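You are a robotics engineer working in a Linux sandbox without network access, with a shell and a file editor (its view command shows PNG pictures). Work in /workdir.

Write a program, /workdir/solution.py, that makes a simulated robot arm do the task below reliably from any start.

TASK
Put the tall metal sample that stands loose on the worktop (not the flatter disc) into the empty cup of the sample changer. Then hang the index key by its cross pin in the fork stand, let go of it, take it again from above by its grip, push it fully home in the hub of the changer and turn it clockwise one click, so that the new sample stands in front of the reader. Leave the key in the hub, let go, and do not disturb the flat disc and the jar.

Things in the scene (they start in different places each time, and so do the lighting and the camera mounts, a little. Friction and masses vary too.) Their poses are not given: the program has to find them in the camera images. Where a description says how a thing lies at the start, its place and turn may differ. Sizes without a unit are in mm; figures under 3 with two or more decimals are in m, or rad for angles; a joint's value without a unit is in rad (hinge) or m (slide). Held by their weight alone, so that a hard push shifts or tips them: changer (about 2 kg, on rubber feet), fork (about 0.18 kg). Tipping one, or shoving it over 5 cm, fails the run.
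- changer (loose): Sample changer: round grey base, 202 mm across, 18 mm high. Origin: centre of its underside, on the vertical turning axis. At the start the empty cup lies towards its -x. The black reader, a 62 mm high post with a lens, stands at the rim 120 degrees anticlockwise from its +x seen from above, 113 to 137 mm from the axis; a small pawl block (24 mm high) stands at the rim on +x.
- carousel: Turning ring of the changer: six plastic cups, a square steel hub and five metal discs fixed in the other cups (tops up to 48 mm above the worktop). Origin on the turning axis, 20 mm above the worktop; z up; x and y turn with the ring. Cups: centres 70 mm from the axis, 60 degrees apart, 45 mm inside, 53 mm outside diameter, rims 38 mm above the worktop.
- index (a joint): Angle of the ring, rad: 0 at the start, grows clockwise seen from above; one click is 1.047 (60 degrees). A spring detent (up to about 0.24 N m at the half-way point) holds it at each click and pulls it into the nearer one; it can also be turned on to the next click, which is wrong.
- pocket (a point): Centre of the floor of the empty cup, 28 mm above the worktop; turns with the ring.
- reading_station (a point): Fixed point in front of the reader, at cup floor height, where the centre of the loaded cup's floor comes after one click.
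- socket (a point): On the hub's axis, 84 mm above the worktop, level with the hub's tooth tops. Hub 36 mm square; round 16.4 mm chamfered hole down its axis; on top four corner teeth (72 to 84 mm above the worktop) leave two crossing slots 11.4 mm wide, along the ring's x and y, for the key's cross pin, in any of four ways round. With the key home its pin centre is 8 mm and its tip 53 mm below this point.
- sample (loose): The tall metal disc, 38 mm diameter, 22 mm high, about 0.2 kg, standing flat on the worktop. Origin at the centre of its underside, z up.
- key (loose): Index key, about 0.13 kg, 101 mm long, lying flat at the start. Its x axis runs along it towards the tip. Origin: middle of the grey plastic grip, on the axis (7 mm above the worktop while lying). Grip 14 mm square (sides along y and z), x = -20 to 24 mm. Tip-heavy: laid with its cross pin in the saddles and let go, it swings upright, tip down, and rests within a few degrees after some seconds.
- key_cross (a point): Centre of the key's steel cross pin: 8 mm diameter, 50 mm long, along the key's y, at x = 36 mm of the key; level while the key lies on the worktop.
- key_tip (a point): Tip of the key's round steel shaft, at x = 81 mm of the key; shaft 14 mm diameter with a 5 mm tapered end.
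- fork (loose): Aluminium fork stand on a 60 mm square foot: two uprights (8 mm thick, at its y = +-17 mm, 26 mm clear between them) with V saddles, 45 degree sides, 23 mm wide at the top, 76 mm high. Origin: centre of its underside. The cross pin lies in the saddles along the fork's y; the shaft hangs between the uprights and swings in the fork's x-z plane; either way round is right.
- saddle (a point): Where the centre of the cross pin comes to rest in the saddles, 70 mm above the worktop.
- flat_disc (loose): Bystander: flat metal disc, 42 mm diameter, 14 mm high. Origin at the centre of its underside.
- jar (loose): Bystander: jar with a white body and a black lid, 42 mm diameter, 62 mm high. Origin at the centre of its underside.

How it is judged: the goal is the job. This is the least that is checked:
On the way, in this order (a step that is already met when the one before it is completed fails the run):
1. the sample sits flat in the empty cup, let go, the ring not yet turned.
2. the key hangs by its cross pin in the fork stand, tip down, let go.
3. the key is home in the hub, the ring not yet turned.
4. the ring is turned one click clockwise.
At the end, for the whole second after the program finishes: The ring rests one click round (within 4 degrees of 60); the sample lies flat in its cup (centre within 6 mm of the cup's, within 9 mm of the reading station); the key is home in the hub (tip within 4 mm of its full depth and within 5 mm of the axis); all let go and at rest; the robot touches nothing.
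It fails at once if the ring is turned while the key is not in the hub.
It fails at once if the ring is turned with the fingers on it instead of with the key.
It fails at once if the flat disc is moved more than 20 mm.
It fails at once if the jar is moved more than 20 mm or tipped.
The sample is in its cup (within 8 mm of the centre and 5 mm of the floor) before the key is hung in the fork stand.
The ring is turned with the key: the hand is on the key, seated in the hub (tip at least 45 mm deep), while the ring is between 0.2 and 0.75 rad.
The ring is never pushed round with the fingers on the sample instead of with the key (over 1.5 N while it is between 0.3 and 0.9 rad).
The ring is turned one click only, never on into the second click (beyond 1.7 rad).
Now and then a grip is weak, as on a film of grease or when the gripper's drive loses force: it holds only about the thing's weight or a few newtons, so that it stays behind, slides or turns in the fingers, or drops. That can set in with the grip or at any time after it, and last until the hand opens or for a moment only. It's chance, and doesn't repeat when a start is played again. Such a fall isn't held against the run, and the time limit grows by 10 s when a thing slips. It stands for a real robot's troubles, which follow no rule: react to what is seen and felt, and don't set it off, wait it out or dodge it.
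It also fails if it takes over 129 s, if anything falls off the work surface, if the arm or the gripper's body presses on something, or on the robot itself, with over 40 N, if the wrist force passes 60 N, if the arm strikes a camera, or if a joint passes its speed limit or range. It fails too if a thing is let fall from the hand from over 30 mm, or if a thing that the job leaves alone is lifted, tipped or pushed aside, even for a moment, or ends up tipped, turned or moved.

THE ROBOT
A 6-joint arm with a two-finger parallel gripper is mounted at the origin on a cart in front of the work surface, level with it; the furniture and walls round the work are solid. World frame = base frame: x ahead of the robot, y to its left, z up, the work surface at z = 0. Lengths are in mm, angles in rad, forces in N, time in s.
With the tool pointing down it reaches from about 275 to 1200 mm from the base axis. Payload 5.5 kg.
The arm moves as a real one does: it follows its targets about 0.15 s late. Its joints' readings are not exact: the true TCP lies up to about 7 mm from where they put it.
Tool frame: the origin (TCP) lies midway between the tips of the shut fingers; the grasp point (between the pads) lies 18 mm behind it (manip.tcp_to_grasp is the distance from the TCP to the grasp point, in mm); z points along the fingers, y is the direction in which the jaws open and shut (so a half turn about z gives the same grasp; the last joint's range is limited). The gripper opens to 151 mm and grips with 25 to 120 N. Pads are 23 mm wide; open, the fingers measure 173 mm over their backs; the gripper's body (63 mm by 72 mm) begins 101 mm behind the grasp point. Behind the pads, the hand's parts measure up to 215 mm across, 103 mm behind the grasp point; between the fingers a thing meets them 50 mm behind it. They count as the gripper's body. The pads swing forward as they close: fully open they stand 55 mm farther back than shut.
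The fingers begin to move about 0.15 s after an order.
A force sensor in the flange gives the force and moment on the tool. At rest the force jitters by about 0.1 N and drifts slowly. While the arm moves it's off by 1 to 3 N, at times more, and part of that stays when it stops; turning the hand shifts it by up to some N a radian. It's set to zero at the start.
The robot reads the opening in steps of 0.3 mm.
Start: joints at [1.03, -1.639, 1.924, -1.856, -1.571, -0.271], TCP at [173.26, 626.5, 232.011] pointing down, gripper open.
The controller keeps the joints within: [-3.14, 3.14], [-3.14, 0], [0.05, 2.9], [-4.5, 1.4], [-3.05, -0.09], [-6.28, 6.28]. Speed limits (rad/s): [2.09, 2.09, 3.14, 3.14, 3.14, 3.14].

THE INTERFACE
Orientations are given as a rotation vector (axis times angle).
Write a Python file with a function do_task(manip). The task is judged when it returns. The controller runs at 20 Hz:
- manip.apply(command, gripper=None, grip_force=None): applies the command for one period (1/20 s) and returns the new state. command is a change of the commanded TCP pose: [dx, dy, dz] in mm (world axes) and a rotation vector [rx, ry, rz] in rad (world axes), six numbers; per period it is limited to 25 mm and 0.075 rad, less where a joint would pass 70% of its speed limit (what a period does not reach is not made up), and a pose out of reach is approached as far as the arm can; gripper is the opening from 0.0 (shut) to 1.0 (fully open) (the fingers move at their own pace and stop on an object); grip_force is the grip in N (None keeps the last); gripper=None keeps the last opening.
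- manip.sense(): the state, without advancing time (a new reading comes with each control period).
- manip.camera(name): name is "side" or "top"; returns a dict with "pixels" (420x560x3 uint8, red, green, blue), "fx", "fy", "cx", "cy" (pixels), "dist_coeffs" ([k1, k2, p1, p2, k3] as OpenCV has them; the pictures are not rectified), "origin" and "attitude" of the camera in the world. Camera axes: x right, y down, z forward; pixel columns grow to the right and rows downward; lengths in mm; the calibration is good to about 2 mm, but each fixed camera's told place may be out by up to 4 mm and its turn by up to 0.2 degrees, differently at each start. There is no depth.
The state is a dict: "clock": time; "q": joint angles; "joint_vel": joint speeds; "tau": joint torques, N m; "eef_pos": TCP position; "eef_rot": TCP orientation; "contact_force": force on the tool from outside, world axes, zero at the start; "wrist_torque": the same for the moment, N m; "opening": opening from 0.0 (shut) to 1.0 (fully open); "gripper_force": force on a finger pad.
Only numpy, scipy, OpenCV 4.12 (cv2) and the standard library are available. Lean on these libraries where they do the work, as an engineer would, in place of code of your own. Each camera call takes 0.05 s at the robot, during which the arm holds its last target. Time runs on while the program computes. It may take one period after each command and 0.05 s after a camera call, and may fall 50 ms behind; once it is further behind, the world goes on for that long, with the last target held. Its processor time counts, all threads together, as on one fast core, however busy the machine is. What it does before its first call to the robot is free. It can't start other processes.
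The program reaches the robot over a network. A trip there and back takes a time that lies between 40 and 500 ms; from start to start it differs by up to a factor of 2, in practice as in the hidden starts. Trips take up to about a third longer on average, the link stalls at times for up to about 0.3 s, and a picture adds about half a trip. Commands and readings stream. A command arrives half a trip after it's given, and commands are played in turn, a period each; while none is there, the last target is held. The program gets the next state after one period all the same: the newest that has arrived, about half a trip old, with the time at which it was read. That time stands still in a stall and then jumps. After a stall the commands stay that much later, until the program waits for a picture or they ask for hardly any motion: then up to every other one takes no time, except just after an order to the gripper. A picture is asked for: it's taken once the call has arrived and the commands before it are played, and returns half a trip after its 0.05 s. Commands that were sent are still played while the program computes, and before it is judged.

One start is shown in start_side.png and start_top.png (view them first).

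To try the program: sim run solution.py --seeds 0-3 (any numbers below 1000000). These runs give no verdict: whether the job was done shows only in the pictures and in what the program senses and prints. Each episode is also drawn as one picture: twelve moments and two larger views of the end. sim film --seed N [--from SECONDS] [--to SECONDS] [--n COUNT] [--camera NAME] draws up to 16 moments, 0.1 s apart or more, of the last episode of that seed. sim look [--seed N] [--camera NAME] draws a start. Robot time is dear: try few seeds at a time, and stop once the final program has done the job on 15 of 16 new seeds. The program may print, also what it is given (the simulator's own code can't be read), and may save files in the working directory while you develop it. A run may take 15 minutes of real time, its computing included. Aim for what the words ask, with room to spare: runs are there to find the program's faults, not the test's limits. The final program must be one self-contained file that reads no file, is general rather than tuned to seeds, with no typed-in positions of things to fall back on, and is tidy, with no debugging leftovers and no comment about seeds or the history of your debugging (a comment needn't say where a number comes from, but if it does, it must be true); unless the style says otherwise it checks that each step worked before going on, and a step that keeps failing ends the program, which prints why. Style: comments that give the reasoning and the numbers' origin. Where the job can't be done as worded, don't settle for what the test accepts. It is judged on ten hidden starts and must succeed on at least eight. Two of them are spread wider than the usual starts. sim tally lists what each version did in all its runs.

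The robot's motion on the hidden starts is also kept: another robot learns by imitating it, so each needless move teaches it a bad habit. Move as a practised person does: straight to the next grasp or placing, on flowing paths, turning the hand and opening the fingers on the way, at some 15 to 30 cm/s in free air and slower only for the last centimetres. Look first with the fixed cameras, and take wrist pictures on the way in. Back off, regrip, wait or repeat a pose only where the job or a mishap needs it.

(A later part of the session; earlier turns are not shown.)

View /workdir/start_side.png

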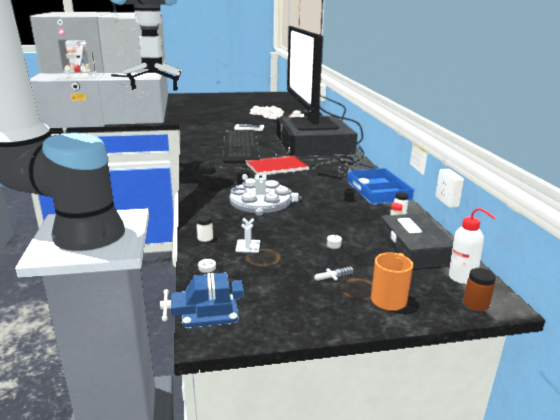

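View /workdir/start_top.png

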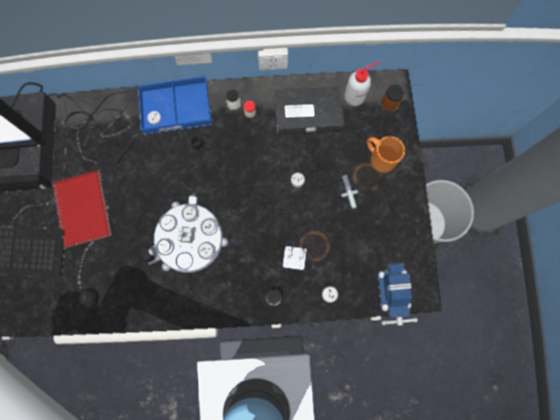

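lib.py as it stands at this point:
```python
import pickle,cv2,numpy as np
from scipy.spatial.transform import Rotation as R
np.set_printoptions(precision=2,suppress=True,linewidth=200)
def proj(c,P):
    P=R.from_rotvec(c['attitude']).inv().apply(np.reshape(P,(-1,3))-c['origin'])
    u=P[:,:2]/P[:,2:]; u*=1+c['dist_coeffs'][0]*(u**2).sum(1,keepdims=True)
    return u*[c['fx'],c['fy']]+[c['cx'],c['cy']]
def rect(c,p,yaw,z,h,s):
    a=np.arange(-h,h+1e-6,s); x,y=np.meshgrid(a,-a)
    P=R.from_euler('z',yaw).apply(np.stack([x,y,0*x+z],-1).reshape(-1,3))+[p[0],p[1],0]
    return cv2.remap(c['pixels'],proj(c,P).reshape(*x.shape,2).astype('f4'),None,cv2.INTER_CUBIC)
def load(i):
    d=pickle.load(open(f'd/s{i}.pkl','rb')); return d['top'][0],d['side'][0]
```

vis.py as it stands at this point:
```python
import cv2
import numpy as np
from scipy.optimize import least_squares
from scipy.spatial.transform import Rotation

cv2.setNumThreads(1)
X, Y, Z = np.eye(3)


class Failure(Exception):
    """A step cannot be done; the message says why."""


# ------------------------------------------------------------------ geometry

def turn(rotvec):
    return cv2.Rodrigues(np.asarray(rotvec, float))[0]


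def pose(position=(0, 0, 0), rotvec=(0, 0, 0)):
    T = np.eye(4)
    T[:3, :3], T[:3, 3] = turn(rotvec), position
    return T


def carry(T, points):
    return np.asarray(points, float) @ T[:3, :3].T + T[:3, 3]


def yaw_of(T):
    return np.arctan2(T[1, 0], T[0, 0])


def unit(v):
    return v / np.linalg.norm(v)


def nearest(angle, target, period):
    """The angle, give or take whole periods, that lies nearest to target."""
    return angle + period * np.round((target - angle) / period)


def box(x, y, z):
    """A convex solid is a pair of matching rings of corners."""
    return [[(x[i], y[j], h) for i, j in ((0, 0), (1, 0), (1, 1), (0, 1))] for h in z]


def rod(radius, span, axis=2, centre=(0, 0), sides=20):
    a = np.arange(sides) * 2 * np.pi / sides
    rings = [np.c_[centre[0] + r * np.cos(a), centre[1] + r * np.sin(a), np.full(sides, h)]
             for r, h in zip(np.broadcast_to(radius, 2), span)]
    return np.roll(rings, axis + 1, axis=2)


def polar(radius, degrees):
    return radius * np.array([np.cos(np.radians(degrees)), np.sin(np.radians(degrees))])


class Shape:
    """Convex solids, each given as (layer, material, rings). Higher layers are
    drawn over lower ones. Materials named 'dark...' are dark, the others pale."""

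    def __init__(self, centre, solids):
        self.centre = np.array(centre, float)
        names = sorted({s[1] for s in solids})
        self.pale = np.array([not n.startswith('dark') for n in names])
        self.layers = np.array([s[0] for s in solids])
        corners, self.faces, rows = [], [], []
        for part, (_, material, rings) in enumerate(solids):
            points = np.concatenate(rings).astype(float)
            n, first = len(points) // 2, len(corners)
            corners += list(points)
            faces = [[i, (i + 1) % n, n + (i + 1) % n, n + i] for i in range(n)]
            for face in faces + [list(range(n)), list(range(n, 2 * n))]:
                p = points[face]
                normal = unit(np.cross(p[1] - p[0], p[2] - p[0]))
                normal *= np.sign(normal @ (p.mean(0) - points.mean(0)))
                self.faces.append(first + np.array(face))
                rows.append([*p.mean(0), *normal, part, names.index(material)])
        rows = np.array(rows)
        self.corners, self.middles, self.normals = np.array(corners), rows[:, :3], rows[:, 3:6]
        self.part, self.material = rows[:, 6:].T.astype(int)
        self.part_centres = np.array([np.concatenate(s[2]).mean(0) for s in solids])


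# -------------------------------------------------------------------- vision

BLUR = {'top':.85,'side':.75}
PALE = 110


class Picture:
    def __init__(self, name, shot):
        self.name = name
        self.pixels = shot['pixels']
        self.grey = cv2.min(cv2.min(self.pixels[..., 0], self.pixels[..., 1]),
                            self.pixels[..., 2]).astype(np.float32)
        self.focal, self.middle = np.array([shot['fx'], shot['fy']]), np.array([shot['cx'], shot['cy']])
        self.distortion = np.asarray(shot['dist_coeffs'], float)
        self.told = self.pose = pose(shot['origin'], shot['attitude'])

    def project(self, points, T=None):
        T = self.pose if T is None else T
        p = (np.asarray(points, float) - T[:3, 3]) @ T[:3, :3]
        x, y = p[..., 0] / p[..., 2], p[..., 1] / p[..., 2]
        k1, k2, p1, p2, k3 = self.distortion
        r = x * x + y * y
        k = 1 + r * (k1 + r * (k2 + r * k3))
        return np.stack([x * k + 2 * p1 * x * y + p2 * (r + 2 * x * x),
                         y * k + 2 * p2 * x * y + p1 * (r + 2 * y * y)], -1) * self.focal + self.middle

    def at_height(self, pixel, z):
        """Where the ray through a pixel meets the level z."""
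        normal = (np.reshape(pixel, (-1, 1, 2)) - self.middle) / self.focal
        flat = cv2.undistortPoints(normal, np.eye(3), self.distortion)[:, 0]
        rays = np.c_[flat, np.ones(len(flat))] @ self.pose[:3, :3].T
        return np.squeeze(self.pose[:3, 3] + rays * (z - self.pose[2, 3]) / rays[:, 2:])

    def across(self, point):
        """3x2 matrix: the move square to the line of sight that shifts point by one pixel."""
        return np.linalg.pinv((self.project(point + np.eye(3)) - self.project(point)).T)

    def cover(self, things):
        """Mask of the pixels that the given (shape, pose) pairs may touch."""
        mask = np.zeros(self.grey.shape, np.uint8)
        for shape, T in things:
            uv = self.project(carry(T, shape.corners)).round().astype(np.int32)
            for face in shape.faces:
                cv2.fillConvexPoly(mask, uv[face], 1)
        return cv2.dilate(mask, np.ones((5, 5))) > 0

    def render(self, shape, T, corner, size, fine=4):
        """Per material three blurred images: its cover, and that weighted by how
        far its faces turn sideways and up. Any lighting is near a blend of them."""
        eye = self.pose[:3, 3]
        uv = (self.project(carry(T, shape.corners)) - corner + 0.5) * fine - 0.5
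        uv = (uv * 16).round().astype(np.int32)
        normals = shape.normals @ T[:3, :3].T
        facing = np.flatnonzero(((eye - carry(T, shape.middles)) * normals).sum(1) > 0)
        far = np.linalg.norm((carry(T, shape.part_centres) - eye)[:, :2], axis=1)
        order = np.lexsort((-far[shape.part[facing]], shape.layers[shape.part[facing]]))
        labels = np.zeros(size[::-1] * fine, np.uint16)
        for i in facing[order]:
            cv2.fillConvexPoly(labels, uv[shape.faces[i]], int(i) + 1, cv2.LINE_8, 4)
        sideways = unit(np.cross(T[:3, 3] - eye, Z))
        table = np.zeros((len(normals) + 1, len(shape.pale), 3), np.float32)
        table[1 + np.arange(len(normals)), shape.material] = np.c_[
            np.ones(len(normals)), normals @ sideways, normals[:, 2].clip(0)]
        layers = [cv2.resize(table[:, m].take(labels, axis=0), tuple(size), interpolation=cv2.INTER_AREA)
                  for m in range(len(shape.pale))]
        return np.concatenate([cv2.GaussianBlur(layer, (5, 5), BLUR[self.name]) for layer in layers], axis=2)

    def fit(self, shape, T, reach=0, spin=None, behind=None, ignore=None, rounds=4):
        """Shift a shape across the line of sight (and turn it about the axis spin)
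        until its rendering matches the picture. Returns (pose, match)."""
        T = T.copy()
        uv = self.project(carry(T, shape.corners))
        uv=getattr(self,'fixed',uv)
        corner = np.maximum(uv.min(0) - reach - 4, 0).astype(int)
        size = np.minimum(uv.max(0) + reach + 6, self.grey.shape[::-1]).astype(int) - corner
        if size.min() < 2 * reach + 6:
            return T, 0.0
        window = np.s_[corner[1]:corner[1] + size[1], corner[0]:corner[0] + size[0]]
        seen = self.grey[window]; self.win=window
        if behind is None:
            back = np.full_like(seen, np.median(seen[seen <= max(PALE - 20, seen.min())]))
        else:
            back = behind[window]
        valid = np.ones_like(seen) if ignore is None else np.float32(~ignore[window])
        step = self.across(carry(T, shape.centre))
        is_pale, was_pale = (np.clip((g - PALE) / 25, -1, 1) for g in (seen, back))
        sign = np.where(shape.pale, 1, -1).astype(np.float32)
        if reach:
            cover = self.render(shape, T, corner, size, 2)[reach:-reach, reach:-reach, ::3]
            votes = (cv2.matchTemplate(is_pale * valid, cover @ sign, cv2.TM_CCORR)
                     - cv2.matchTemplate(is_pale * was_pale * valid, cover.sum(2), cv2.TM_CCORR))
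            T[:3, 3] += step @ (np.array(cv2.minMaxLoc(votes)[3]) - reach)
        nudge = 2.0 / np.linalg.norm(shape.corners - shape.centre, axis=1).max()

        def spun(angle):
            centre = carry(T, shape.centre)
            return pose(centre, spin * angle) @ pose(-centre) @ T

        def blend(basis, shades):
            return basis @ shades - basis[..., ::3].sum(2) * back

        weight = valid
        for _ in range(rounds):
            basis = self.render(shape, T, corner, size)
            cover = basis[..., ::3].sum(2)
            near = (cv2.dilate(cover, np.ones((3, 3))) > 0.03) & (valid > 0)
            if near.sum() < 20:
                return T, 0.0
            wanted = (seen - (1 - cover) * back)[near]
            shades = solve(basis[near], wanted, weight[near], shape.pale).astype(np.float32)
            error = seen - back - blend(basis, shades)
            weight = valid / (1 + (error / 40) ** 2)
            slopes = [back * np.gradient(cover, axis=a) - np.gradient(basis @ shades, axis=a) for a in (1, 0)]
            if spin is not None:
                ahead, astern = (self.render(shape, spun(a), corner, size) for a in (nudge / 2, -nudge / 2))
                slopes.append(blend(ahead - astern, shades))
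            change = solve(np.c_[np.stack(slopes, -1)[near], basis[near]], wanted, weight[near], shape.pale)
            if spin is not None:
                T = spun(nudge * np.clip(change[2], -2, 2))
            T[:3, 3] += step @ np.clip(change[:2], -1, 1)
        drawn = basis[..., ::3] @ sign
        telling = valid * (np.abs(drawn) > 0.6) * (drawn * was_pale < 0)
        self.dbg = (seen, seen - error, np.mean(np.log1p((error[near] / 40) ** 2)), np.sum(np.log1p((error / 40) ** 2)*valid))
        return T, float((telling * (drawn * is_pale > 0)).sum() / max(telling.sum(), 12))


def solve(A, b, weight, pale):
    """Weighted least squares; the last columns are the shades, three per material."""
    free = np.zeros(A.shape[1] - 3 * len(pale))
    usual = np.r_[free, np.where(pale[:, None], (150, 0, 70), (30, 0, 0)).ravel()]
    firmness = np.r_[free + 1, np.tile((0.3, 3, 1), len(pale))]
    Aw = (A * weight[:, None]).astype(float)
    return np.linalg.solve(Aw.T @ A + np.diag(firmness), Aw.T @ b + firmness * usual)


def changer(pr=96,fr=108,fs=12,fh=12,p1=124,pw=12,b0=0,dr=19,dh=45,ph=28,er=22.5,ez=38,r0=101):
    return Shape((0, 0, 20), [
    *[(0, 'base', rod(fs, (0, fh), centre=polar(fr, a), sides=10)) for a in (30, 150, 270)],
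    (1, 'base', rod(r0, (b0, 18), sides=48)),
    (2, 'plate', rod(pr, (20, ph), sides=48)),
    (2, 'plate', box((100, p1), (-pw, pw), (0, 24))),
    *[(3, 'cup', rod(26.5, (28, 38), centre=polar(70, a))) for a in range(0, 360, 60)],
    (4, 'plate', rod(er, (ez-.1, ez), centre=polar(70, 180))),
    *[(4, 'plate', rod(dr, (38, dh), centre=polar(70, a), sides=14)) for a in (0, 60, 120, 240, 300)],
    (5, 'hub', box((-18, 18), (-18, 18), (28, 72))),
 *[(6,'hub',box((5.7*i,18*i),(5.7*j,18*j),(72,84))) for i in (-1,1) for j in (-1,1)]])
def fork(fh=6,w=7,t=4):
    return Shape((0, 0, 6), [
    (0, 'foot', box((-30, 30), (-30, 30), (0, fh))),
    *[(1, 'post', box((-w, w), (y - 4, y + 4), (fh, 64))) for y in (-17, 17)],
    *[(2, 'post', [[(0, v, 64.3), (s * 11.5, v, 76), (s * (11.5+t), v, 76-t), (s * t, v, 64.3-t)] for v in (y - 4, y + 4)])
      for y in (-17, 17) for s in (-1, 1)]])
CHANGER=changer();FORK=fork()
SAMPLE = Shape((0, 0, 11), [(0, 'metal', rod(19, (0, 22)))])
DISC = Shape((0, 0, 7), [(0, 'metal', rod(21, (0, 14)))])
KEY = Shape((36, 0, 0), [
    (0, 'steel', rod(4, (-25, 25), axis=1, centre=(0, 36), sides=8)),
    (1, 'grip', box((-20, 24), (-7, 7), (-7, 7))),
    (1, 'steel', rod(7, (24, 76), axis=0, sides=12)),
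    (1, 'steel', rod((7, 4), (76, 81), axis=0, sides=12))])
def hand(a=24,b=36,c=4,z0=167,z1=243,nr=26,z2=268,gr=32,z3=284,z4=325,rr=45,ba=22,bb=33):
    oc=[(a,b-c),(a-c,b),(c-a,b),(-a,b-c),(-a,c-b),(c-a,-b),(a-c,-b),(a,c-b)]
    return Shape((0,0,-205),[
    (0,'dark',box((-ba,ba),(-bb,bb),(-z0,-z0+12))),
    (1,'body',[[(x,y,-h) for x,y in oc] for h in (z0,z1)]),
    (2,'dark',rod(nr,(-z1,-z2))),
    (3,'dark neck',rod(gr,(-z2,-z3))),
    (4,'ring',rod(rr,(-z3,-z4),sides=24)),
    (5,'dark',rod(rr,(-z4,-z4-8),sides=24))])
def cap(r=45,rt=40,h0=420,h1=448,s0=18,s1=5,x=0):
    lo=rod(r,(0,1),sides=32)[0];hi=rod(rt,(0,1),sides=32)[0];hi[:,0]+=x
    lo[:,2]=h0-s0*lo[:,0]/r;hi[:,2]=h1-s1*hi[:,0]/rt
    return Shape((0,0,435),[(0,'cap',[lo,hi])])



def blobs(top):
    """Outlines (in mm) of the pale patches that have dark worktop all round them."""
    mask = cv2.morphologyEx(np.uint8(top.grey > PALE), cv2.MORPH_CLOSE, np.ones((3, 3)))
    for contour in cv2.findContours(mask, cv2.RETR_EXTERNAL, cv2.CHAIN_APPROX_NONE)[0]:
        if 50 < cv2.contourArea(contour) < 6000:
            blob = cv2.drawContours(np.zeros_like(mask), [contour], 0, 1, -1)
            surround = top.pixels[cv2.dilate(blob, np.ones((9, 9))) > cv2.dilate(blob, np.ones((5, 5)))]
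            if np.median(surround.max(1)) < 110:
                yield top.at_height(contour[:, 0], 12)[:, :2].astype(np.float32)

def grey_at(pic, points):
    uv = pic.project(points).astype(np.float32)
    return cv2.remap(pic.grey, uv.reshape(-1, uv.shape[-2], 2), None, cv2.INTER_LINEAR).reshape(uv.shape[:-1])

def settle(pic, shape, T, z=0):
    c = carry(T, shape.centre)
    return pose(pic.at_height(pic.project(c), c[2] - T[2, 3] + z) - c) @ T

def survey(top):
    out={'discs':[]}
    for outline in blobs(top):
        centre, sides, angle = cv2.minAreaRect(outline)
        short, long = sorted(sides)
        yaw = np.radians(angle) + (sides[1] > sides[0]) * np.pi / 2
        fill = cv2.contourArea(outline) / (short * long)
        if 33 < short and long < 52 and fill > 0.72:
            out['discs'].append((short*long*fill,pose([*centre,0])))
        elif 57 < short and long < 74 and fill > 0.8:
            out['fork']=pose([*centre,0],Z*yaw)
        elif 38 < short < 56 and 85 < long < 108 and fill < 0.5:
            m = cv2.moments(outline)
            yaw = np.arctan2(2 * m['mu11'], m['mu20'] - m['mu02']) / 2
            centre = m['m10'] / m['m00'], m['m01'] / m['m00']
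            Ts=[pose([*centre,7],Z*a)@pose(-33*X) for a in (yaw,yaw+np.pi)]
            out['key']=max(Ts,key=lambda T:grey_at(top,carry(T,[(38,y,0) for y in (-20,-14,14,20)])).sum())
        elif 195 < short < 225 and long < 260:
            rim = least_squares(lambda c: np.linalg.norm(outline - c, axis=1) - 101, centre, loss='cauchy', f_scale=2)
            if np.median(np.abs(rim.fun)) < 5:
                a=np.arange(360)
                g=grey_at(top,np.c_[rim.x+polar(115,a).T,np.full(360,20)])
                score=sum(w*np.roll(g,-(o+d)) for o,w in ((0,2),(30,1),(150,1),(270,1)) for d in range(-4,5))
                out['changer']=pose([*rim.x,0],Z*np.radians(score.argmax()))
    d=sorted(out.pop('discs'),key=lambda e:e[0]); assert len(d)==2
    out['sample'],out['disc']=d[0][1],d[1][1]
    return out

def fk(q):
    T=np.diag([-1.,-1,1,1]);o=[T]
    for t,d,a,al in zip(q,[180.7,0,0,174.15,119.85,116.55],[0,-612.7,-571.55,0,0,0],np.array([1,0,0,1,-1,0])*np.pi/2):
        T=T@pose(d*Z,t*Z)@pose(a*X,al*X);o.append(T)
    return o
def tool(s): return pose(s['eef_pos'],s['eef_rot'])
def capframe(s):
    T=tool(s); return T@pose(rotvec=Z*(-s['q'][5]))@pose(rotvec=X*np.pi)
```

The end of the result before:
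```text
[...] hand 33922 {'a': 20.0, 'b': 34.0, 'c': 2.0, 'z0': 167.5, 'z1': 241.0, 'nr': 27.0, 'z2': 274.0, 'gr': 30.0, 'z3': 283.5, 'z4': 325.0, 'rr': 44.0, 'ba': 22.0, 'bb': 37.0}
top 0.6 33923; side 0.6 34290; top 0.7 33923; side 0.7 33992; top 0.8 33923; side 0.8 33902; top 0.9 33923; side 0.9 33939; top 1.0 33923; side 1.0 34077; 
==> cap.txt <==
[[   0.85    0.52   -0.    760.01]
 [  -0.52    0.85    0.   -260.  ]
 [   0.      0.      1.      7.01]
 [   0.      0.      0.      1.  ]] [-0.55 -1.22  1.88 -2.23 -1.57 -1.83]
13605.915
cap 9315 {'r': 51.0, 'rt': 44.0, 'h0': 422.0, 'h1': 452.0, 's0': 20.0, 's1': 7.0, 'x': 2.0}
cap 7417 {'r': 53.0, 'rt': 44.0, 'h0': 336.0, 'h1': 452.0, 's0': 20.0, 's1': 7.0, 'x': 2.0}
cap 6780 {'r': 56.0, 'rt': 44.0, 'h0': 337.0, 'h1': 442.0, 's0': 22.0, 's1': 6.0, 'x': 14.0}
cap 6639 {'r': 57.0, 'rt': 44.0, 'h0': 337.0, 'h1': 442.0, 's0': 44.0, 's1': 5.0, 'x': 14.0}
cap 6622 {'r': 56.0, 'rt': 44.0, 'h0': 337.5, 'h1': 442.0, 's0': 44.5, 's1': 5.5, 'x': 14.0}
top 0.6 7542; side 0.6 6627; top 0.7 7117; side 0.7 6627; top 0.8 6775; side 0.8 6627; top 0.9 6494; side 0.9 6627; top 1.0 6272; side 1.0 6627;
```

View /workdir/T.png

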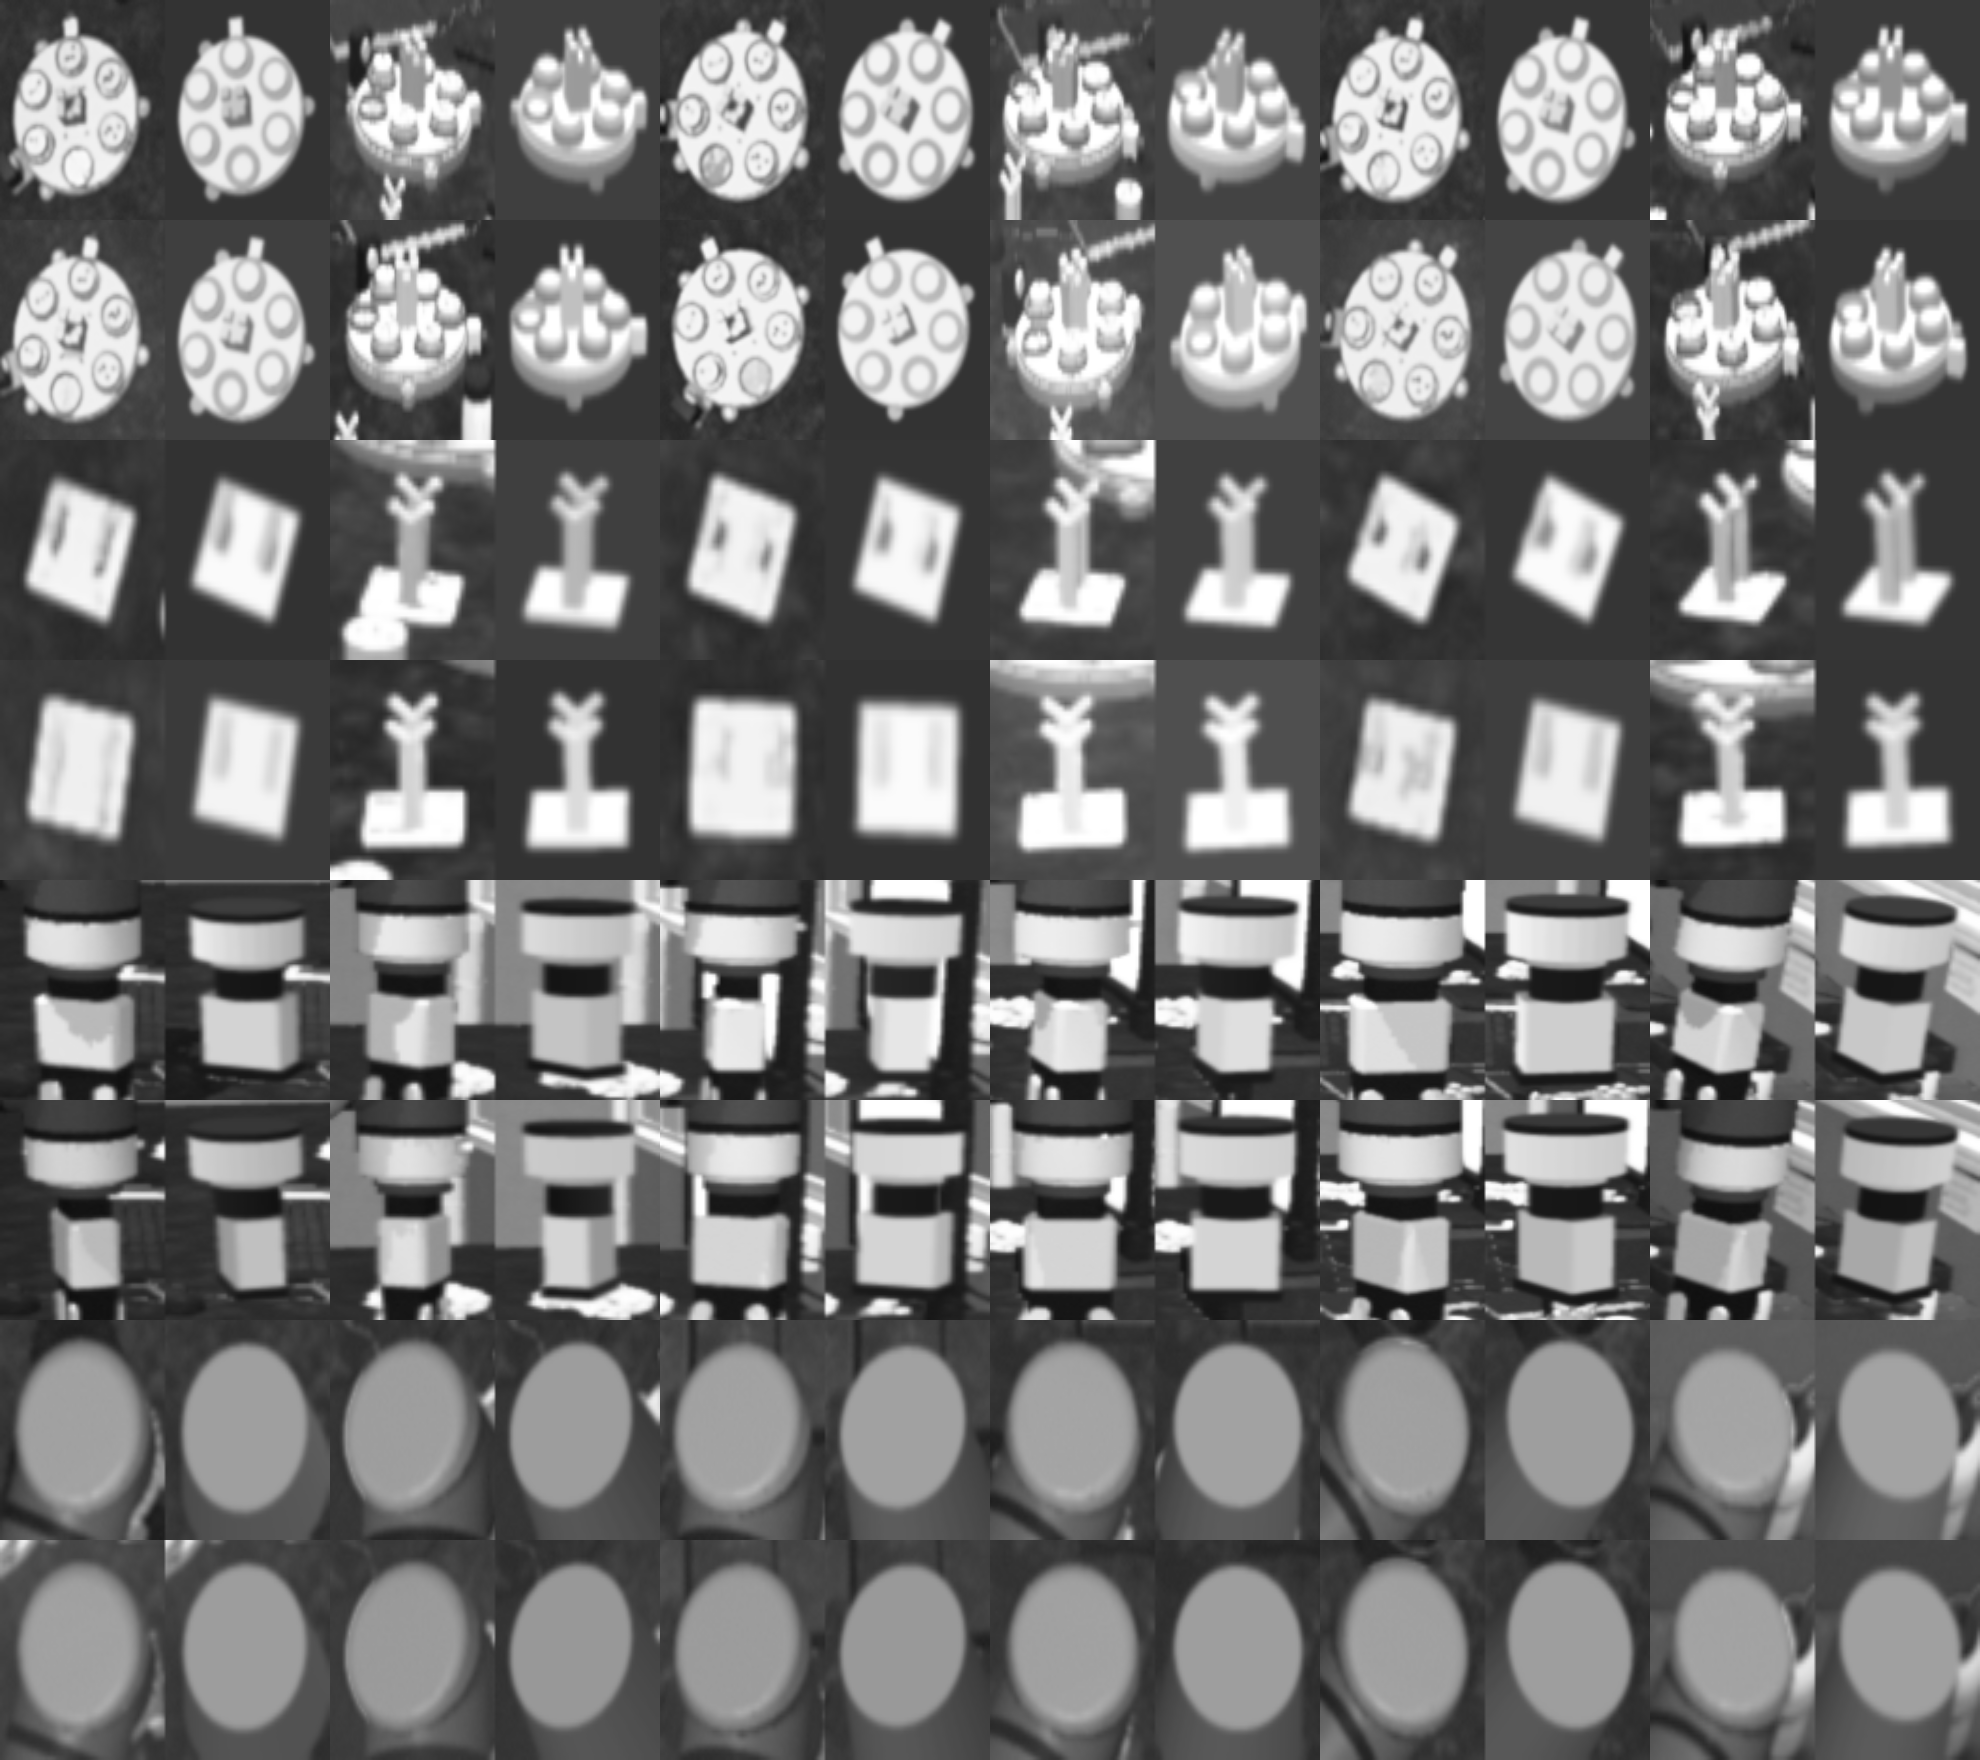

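```bash
cd /workdir; python3 - <<'E'
s=open('vis.py').read()
s=s.replace("pr=96,fr=108,fs=12,fh=12,p1=124,pw=12,b0=0,dr=19,dh=45,ph=28,er=22.5,ez=38","pr=97.5,fr=105.5,fs=12,fh=14.5,p1=124,pw=10.5,b0=3,dr=18.5,dh=43,ph=28,er=17,ez=30.5")
s=s.replace("a=24,b=36,c=4,z0=167,z1=243,nr=26,z2=268,gr=32,z3=284,z4=325,rr=45,ba=22,bb=33","a=20,b=34,c=2,z0=167.5,z1=241,nr=27,z2=274,gr=30,z3=283.5,z4=325,rr=44,ba=22,bb=37").replace("w=7,","w=6.5,").replace("'top':.85,'side':.75","'top':.8,'side':.7")
s+='''
def find_cap(top, point):
    guess = top.project(point)
    radius = 45 / np.linalg.norm(top.across(point), axis=0).mean()
    rays = polar(1, np.arange(0, 360, 4)).T
    steps = np.arange(0.6 * radius, 1.4 * radius, 0.25)
    uv = np.float32(guess + rays[:, None] * steps[:, None])
    red, green, blue = cv2.remap(np.float32(top.pixels), uv, None, cv2.INTER_LINEAR).transpose(2, 0, 1)
    tint = np.minimum(blue - red, green - 50)
    inside = np.cumprod(tint > 0.5 * np.median(tint[:, 0]), axis=1).sum(1)
    ended = (inside > 0) & (inside < len(steps))
    if ended.sum() < 60: return None
    edge = uv[ended, inside[ended]]
    rim = least_squares(lambda c: np.linalg.norm(edge - c[:2], axis=1) - c[2], [*guess, radius], loss='cauchy', f_scale=1)
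    return rim.x[:2], rim.x[2]/radius, np.median(np.abs(rim.fun))
'''
open('vis.py','w').write(s)
E
cat > a5.py <<'E'
from lib import *
from vis import *
import glob
SH=dict(changer=CHANGER,fork=FORK,sample=SAMPLE,disc=DISC,key=KEY);HAND=hand()
def scene(t,s):
    top=Picture('top',t); side=Picture('side',s);T=survey(top);O=[]
    for n in SH:
        U,m=top.fit(SH[n],T[n],spin=None if n in('sample','disc') else Z)
        T[n]=settle(top,SH[n],U,7*(n=='key'))
    for k,n in enumerate(SH):
        ig=side.cover([(SH[k],T[k]) for k in SH if k!=n])
        if n=='fork': T[n]=pose(T[n][:3,3],Z*nearest(yaw_of(T[n]),0,np.pi/2))
        U,m=side.fit(SH[n],T[n],reach=6 if n=='changer' else 2,ignore=ig)
        c=carry(T[n],SH[n].centre)
        O.append((k,c,top.project(c),side.project(carry(U,SH[n].centre)),m))
        if n=='changer': side.pose=pose(T[n][:3,3]-U[:3,3])@side.pose
    return top,side,O
D=[]
for f in sorted(glob.glob('d/c_*')):
    d=pickle.load(open(f,'rb'));P=d['pics'];top,side,O=scene(P[0]['top'],P[0]['side']);H=[]
    for p in P[1:]:
        s=Picture('side',p['side']);U,m=s.fit(HAND,tool(p['s']),reach=6,behind=side.grey)
        c=find_cap(Picture('top',p['top']),carry(capframe(p['s']),(0,0,438)));print(round(m,2),np.array(c[1:]),end=' ')
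        H.append((p['s'],s.project(carry(U,HAND.centre)),c[0]))
    print();D.append((top,side,O,H,d['touch']))
for i in range(20):
    if i not in(10,12,13,14,19): D.append((*scene(*load(i)),[],[]))
def J(s):
    F=fk(s['q'])[:6];return np.array([f[:3,2] for f in F]),np.array([f[:3,3] for f in F])
def err(s,p,dq):
    a,o=s.setdefault('J',None) or J(s); s['J']=(a,o); return p+dq@np.cross(a,p-o)
def res(x,show=False):
    dq=x[:6]/1e3;cp=x[6:9];hz=x[9];tz=x[10];bias=x[11:21].reshape(5,2);r=[x[:6]/4,[tz/.3],x[11:21]/(.5)];i=21;RR=[];RH=[];CE=[]
    for top,side,O,H,Tc in D:
        c=x[i:i+12];xy=x[i+12:i+22].reshape(5,2);i+=22
        r.append(c/np.tile([2.3]*3+[2]*3,2));C=[]
        for k,pc in enumerate((top,side)):
            T=pc.told.copy();T[:3,3]+=c[6*k:6*k+3];T[:3,:3]=turn(c[6*k+3:6*k+6]/1e3)@T[:3,:3];C.append(T)
        CE.append(c)
        for k,p,ut,us,m in O:
            p=p+[*xy[k],0];e=side.project(p,C[1])+bias[k]-us
            r+=[(top.project(p,C[0])-ut)/.12,e/(.15 if m>.85 else 3)]
            if m>.85:RR.append([k,*e])
        for s,us,ut in H:
            e1=side.project(err(s,carry(tool(s),HAND.centre+[0,0,hz]),dq),C[1])-us
            e2=top.project(err(s,carry(capframe(s),cp),dq),C[0])-ut
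            r+=[e1/.15,e2/.25];RH.append([*e1,*e2])
        for s in Tc: r.append([(err(s,s['eef_pos'],dq)[2]+tz)/.1])
    if show:
        RR=np.array(RR);print('dq',x[:6],'cap',cp,'hz',hz,'tz',tz,'bias',bias.tolist())
        for k in range(5):print(k,RR[RR[:,0]==k,1:].std(0))
        print(np.array(RH).reshape(5,-1,4).mean(0),np.std(RH,0));print(np.array(CE)[:5],np.std(CE,0))
        for s in D[0][3]:print(s[0]['eef_pos'],err(s[0],s[0]['eef_pos'],dq)-s[0]['eef_pos'])
    return np.concatenate(r)
x=np.zeros(21+22*len(D));x[8]=438
o=least_squares(res,x,loss='soft_l1',f_scale=2,max_nfev=12);res(o.x,True);print(np.sqrt(np.diag(np.linalg.inv(o.jac.T@o.jac)))[:21])
pickle.dump((D,o.x),open('d/bundle.pkl','wb'))
E
OMP_NUM_THREADS=1 python3 a5.py
```

```text
1.0 [1.03 0.39] 0.96 [0.98 0.69] 0.87 [1.14 0.49] 0.98 [1.   0.58] 0.98 [0.98 0.58] 
Traceback (most recent call last):
  File "/workdir/a5.py", line 23, in <module>
    c=find_cap(Picture('top',p['top']),carry(capframe(p['s']),(0,0,438)));print(round(m,2),np.array(c[1:]),end=' ')
                                                                                                    ~^^^^
TypeError: 'NoneType' object is not subscriptable
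```

```bash
cd /workdir; sed -i 's/green - 50)/green - 110)/' vis.py
python3 - <<'E'
s=open('a5.py').read()
s=s.replace("print(round(m,2),np.array(c[1:]),end=' ')","c=c or (None,0);print(round(m,2),np.array(c[1:]),end=' ')")
s=s.replace("C[0])-ut\n","C[0])-ut if ut is not None else np.zeros(2)\n")
open('a5.py','w').write(s)
E
OMP_NUM_THREADS=1 python3 a5.py
```

```text
1.0 [0.98 0.22] 0.96 [0.92 0.76] 0.87 [0.93 0.71] 0.98 [0.96 0.55] 0.98 [0.93 0.59] 0.97 [0.91 0.74] 
0.99 [0.97 0.28] 0.91 [0.91 0.86] 0.95 [0.9  0.79] 0.97 [0.94 0.45] 0.99 [0.92 0.58] 0.98 [0.89 0.74] 
0.97 [0.97 0.38] 0.98 [0.9  1.01] 0.97 [0.9 1. ] 0.98 [0.93 0.55] 0.98 [0.92 0.63] 0.97 [0.88 0.84] 
0.99 [0.98 0.27] 0.85 [0.92 0.7 ] 0.92 [0.93 0.72] 0.95 [0.95 0.53] 0.99 [0.93 0.6 ] 0.98 [0.9  0.76] 
1.0 [0.98 0.38] 0.97 [0.91 0.94] 0.95 [0.9  0.93] 0.97 [0.94 0.55] 0.99 [0.93 0.6 ] 0.99 [0.9  0.82] 
dq [ 4.26 -0.76  1.94  0.77  0.12  0.  ] cap [ -1.95   3.64 438.68] hz -5.284061936738107 tz -2.278306300366922 bias [[0.010486868649535859, 0.012465651523175716], [-0.0167568603657653, 0.17692961791376768], [-0.32878080594557796, 0.10277157239089973], [-0.15190734043500076, 0.1432319732832216], [-0.029188024146608357, 0.1476302644356592]]
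0 [0.32 0.17]
1 [0.31 0.13]
2 [0.37 0.28]
3 [0.45 0.25]
4 [0.53 0.16]
[[ 0.23  0.21  0.27 -0.56]
 [ 0.07 -0.08  0.65  0.42]
 [ 0.19 -0.14  0.51  0.67]
 [ 0.12  0.12  0.1  -0.21]
 [-0.28  0.08 -0.21 -0.72]
 [ 0.3   0.1   0.2   0.05]] [0.31 0.18 0.82 0.69]
[[ 0.77 -0.86  0.26 -0.06 -0.09 -0.16  0.74  0.39  0.56  1.17  0.   -0.74]
 [-0.1  -0.82 -0.22 -0.04 -0.02 -0.24  0.51  0.12 -0.13  0.09 -0.03 -0.79]
 [ 0.11 -0.28 -0.27  0.01  0.02  0.1   1.81 -0.29 -0.07  0.04 -0.56 -2.45]
 [ 0.15  0.35  0.05  0.07 -0.    0.17  0.72 -0.73 -1.31 -1.72  0.04 -1.16]
 [-0.41 -0.01 -0.55  0.08  0.08  0.1   0.5  -0.3  -0.82 -1.02 -0.54 -0.78]] [0.21 0.28 0.15 0.05 0.08 0.08 1.02 0.46 0.68 1.05 0.54 1.27]
[400.    49.98   7.  ] [-1.75  2.27 -0.92]
[520. 200. 130.] [-2.39  2.19 -0.92]
[620.    99.99 150.  ] [-1.94  2.87 -0.87]
[ 550.   -100.01  119.99] [-0.92  3.13 -0.9 ]
[ 480.   -300.01  124.99] [ 0.31  3.26 -0.9 ]
[ 760.   -260.01    6.99] [-0.26  4.13 -0.61]
[1.12 0.71 1.37 3.42 2.95 4.   0.89 0.89 1.6  0.92 0.76 0.18 0.16 0.18 0.17 0.2  0.18 0.2  0.18 0.21 0.19]
```

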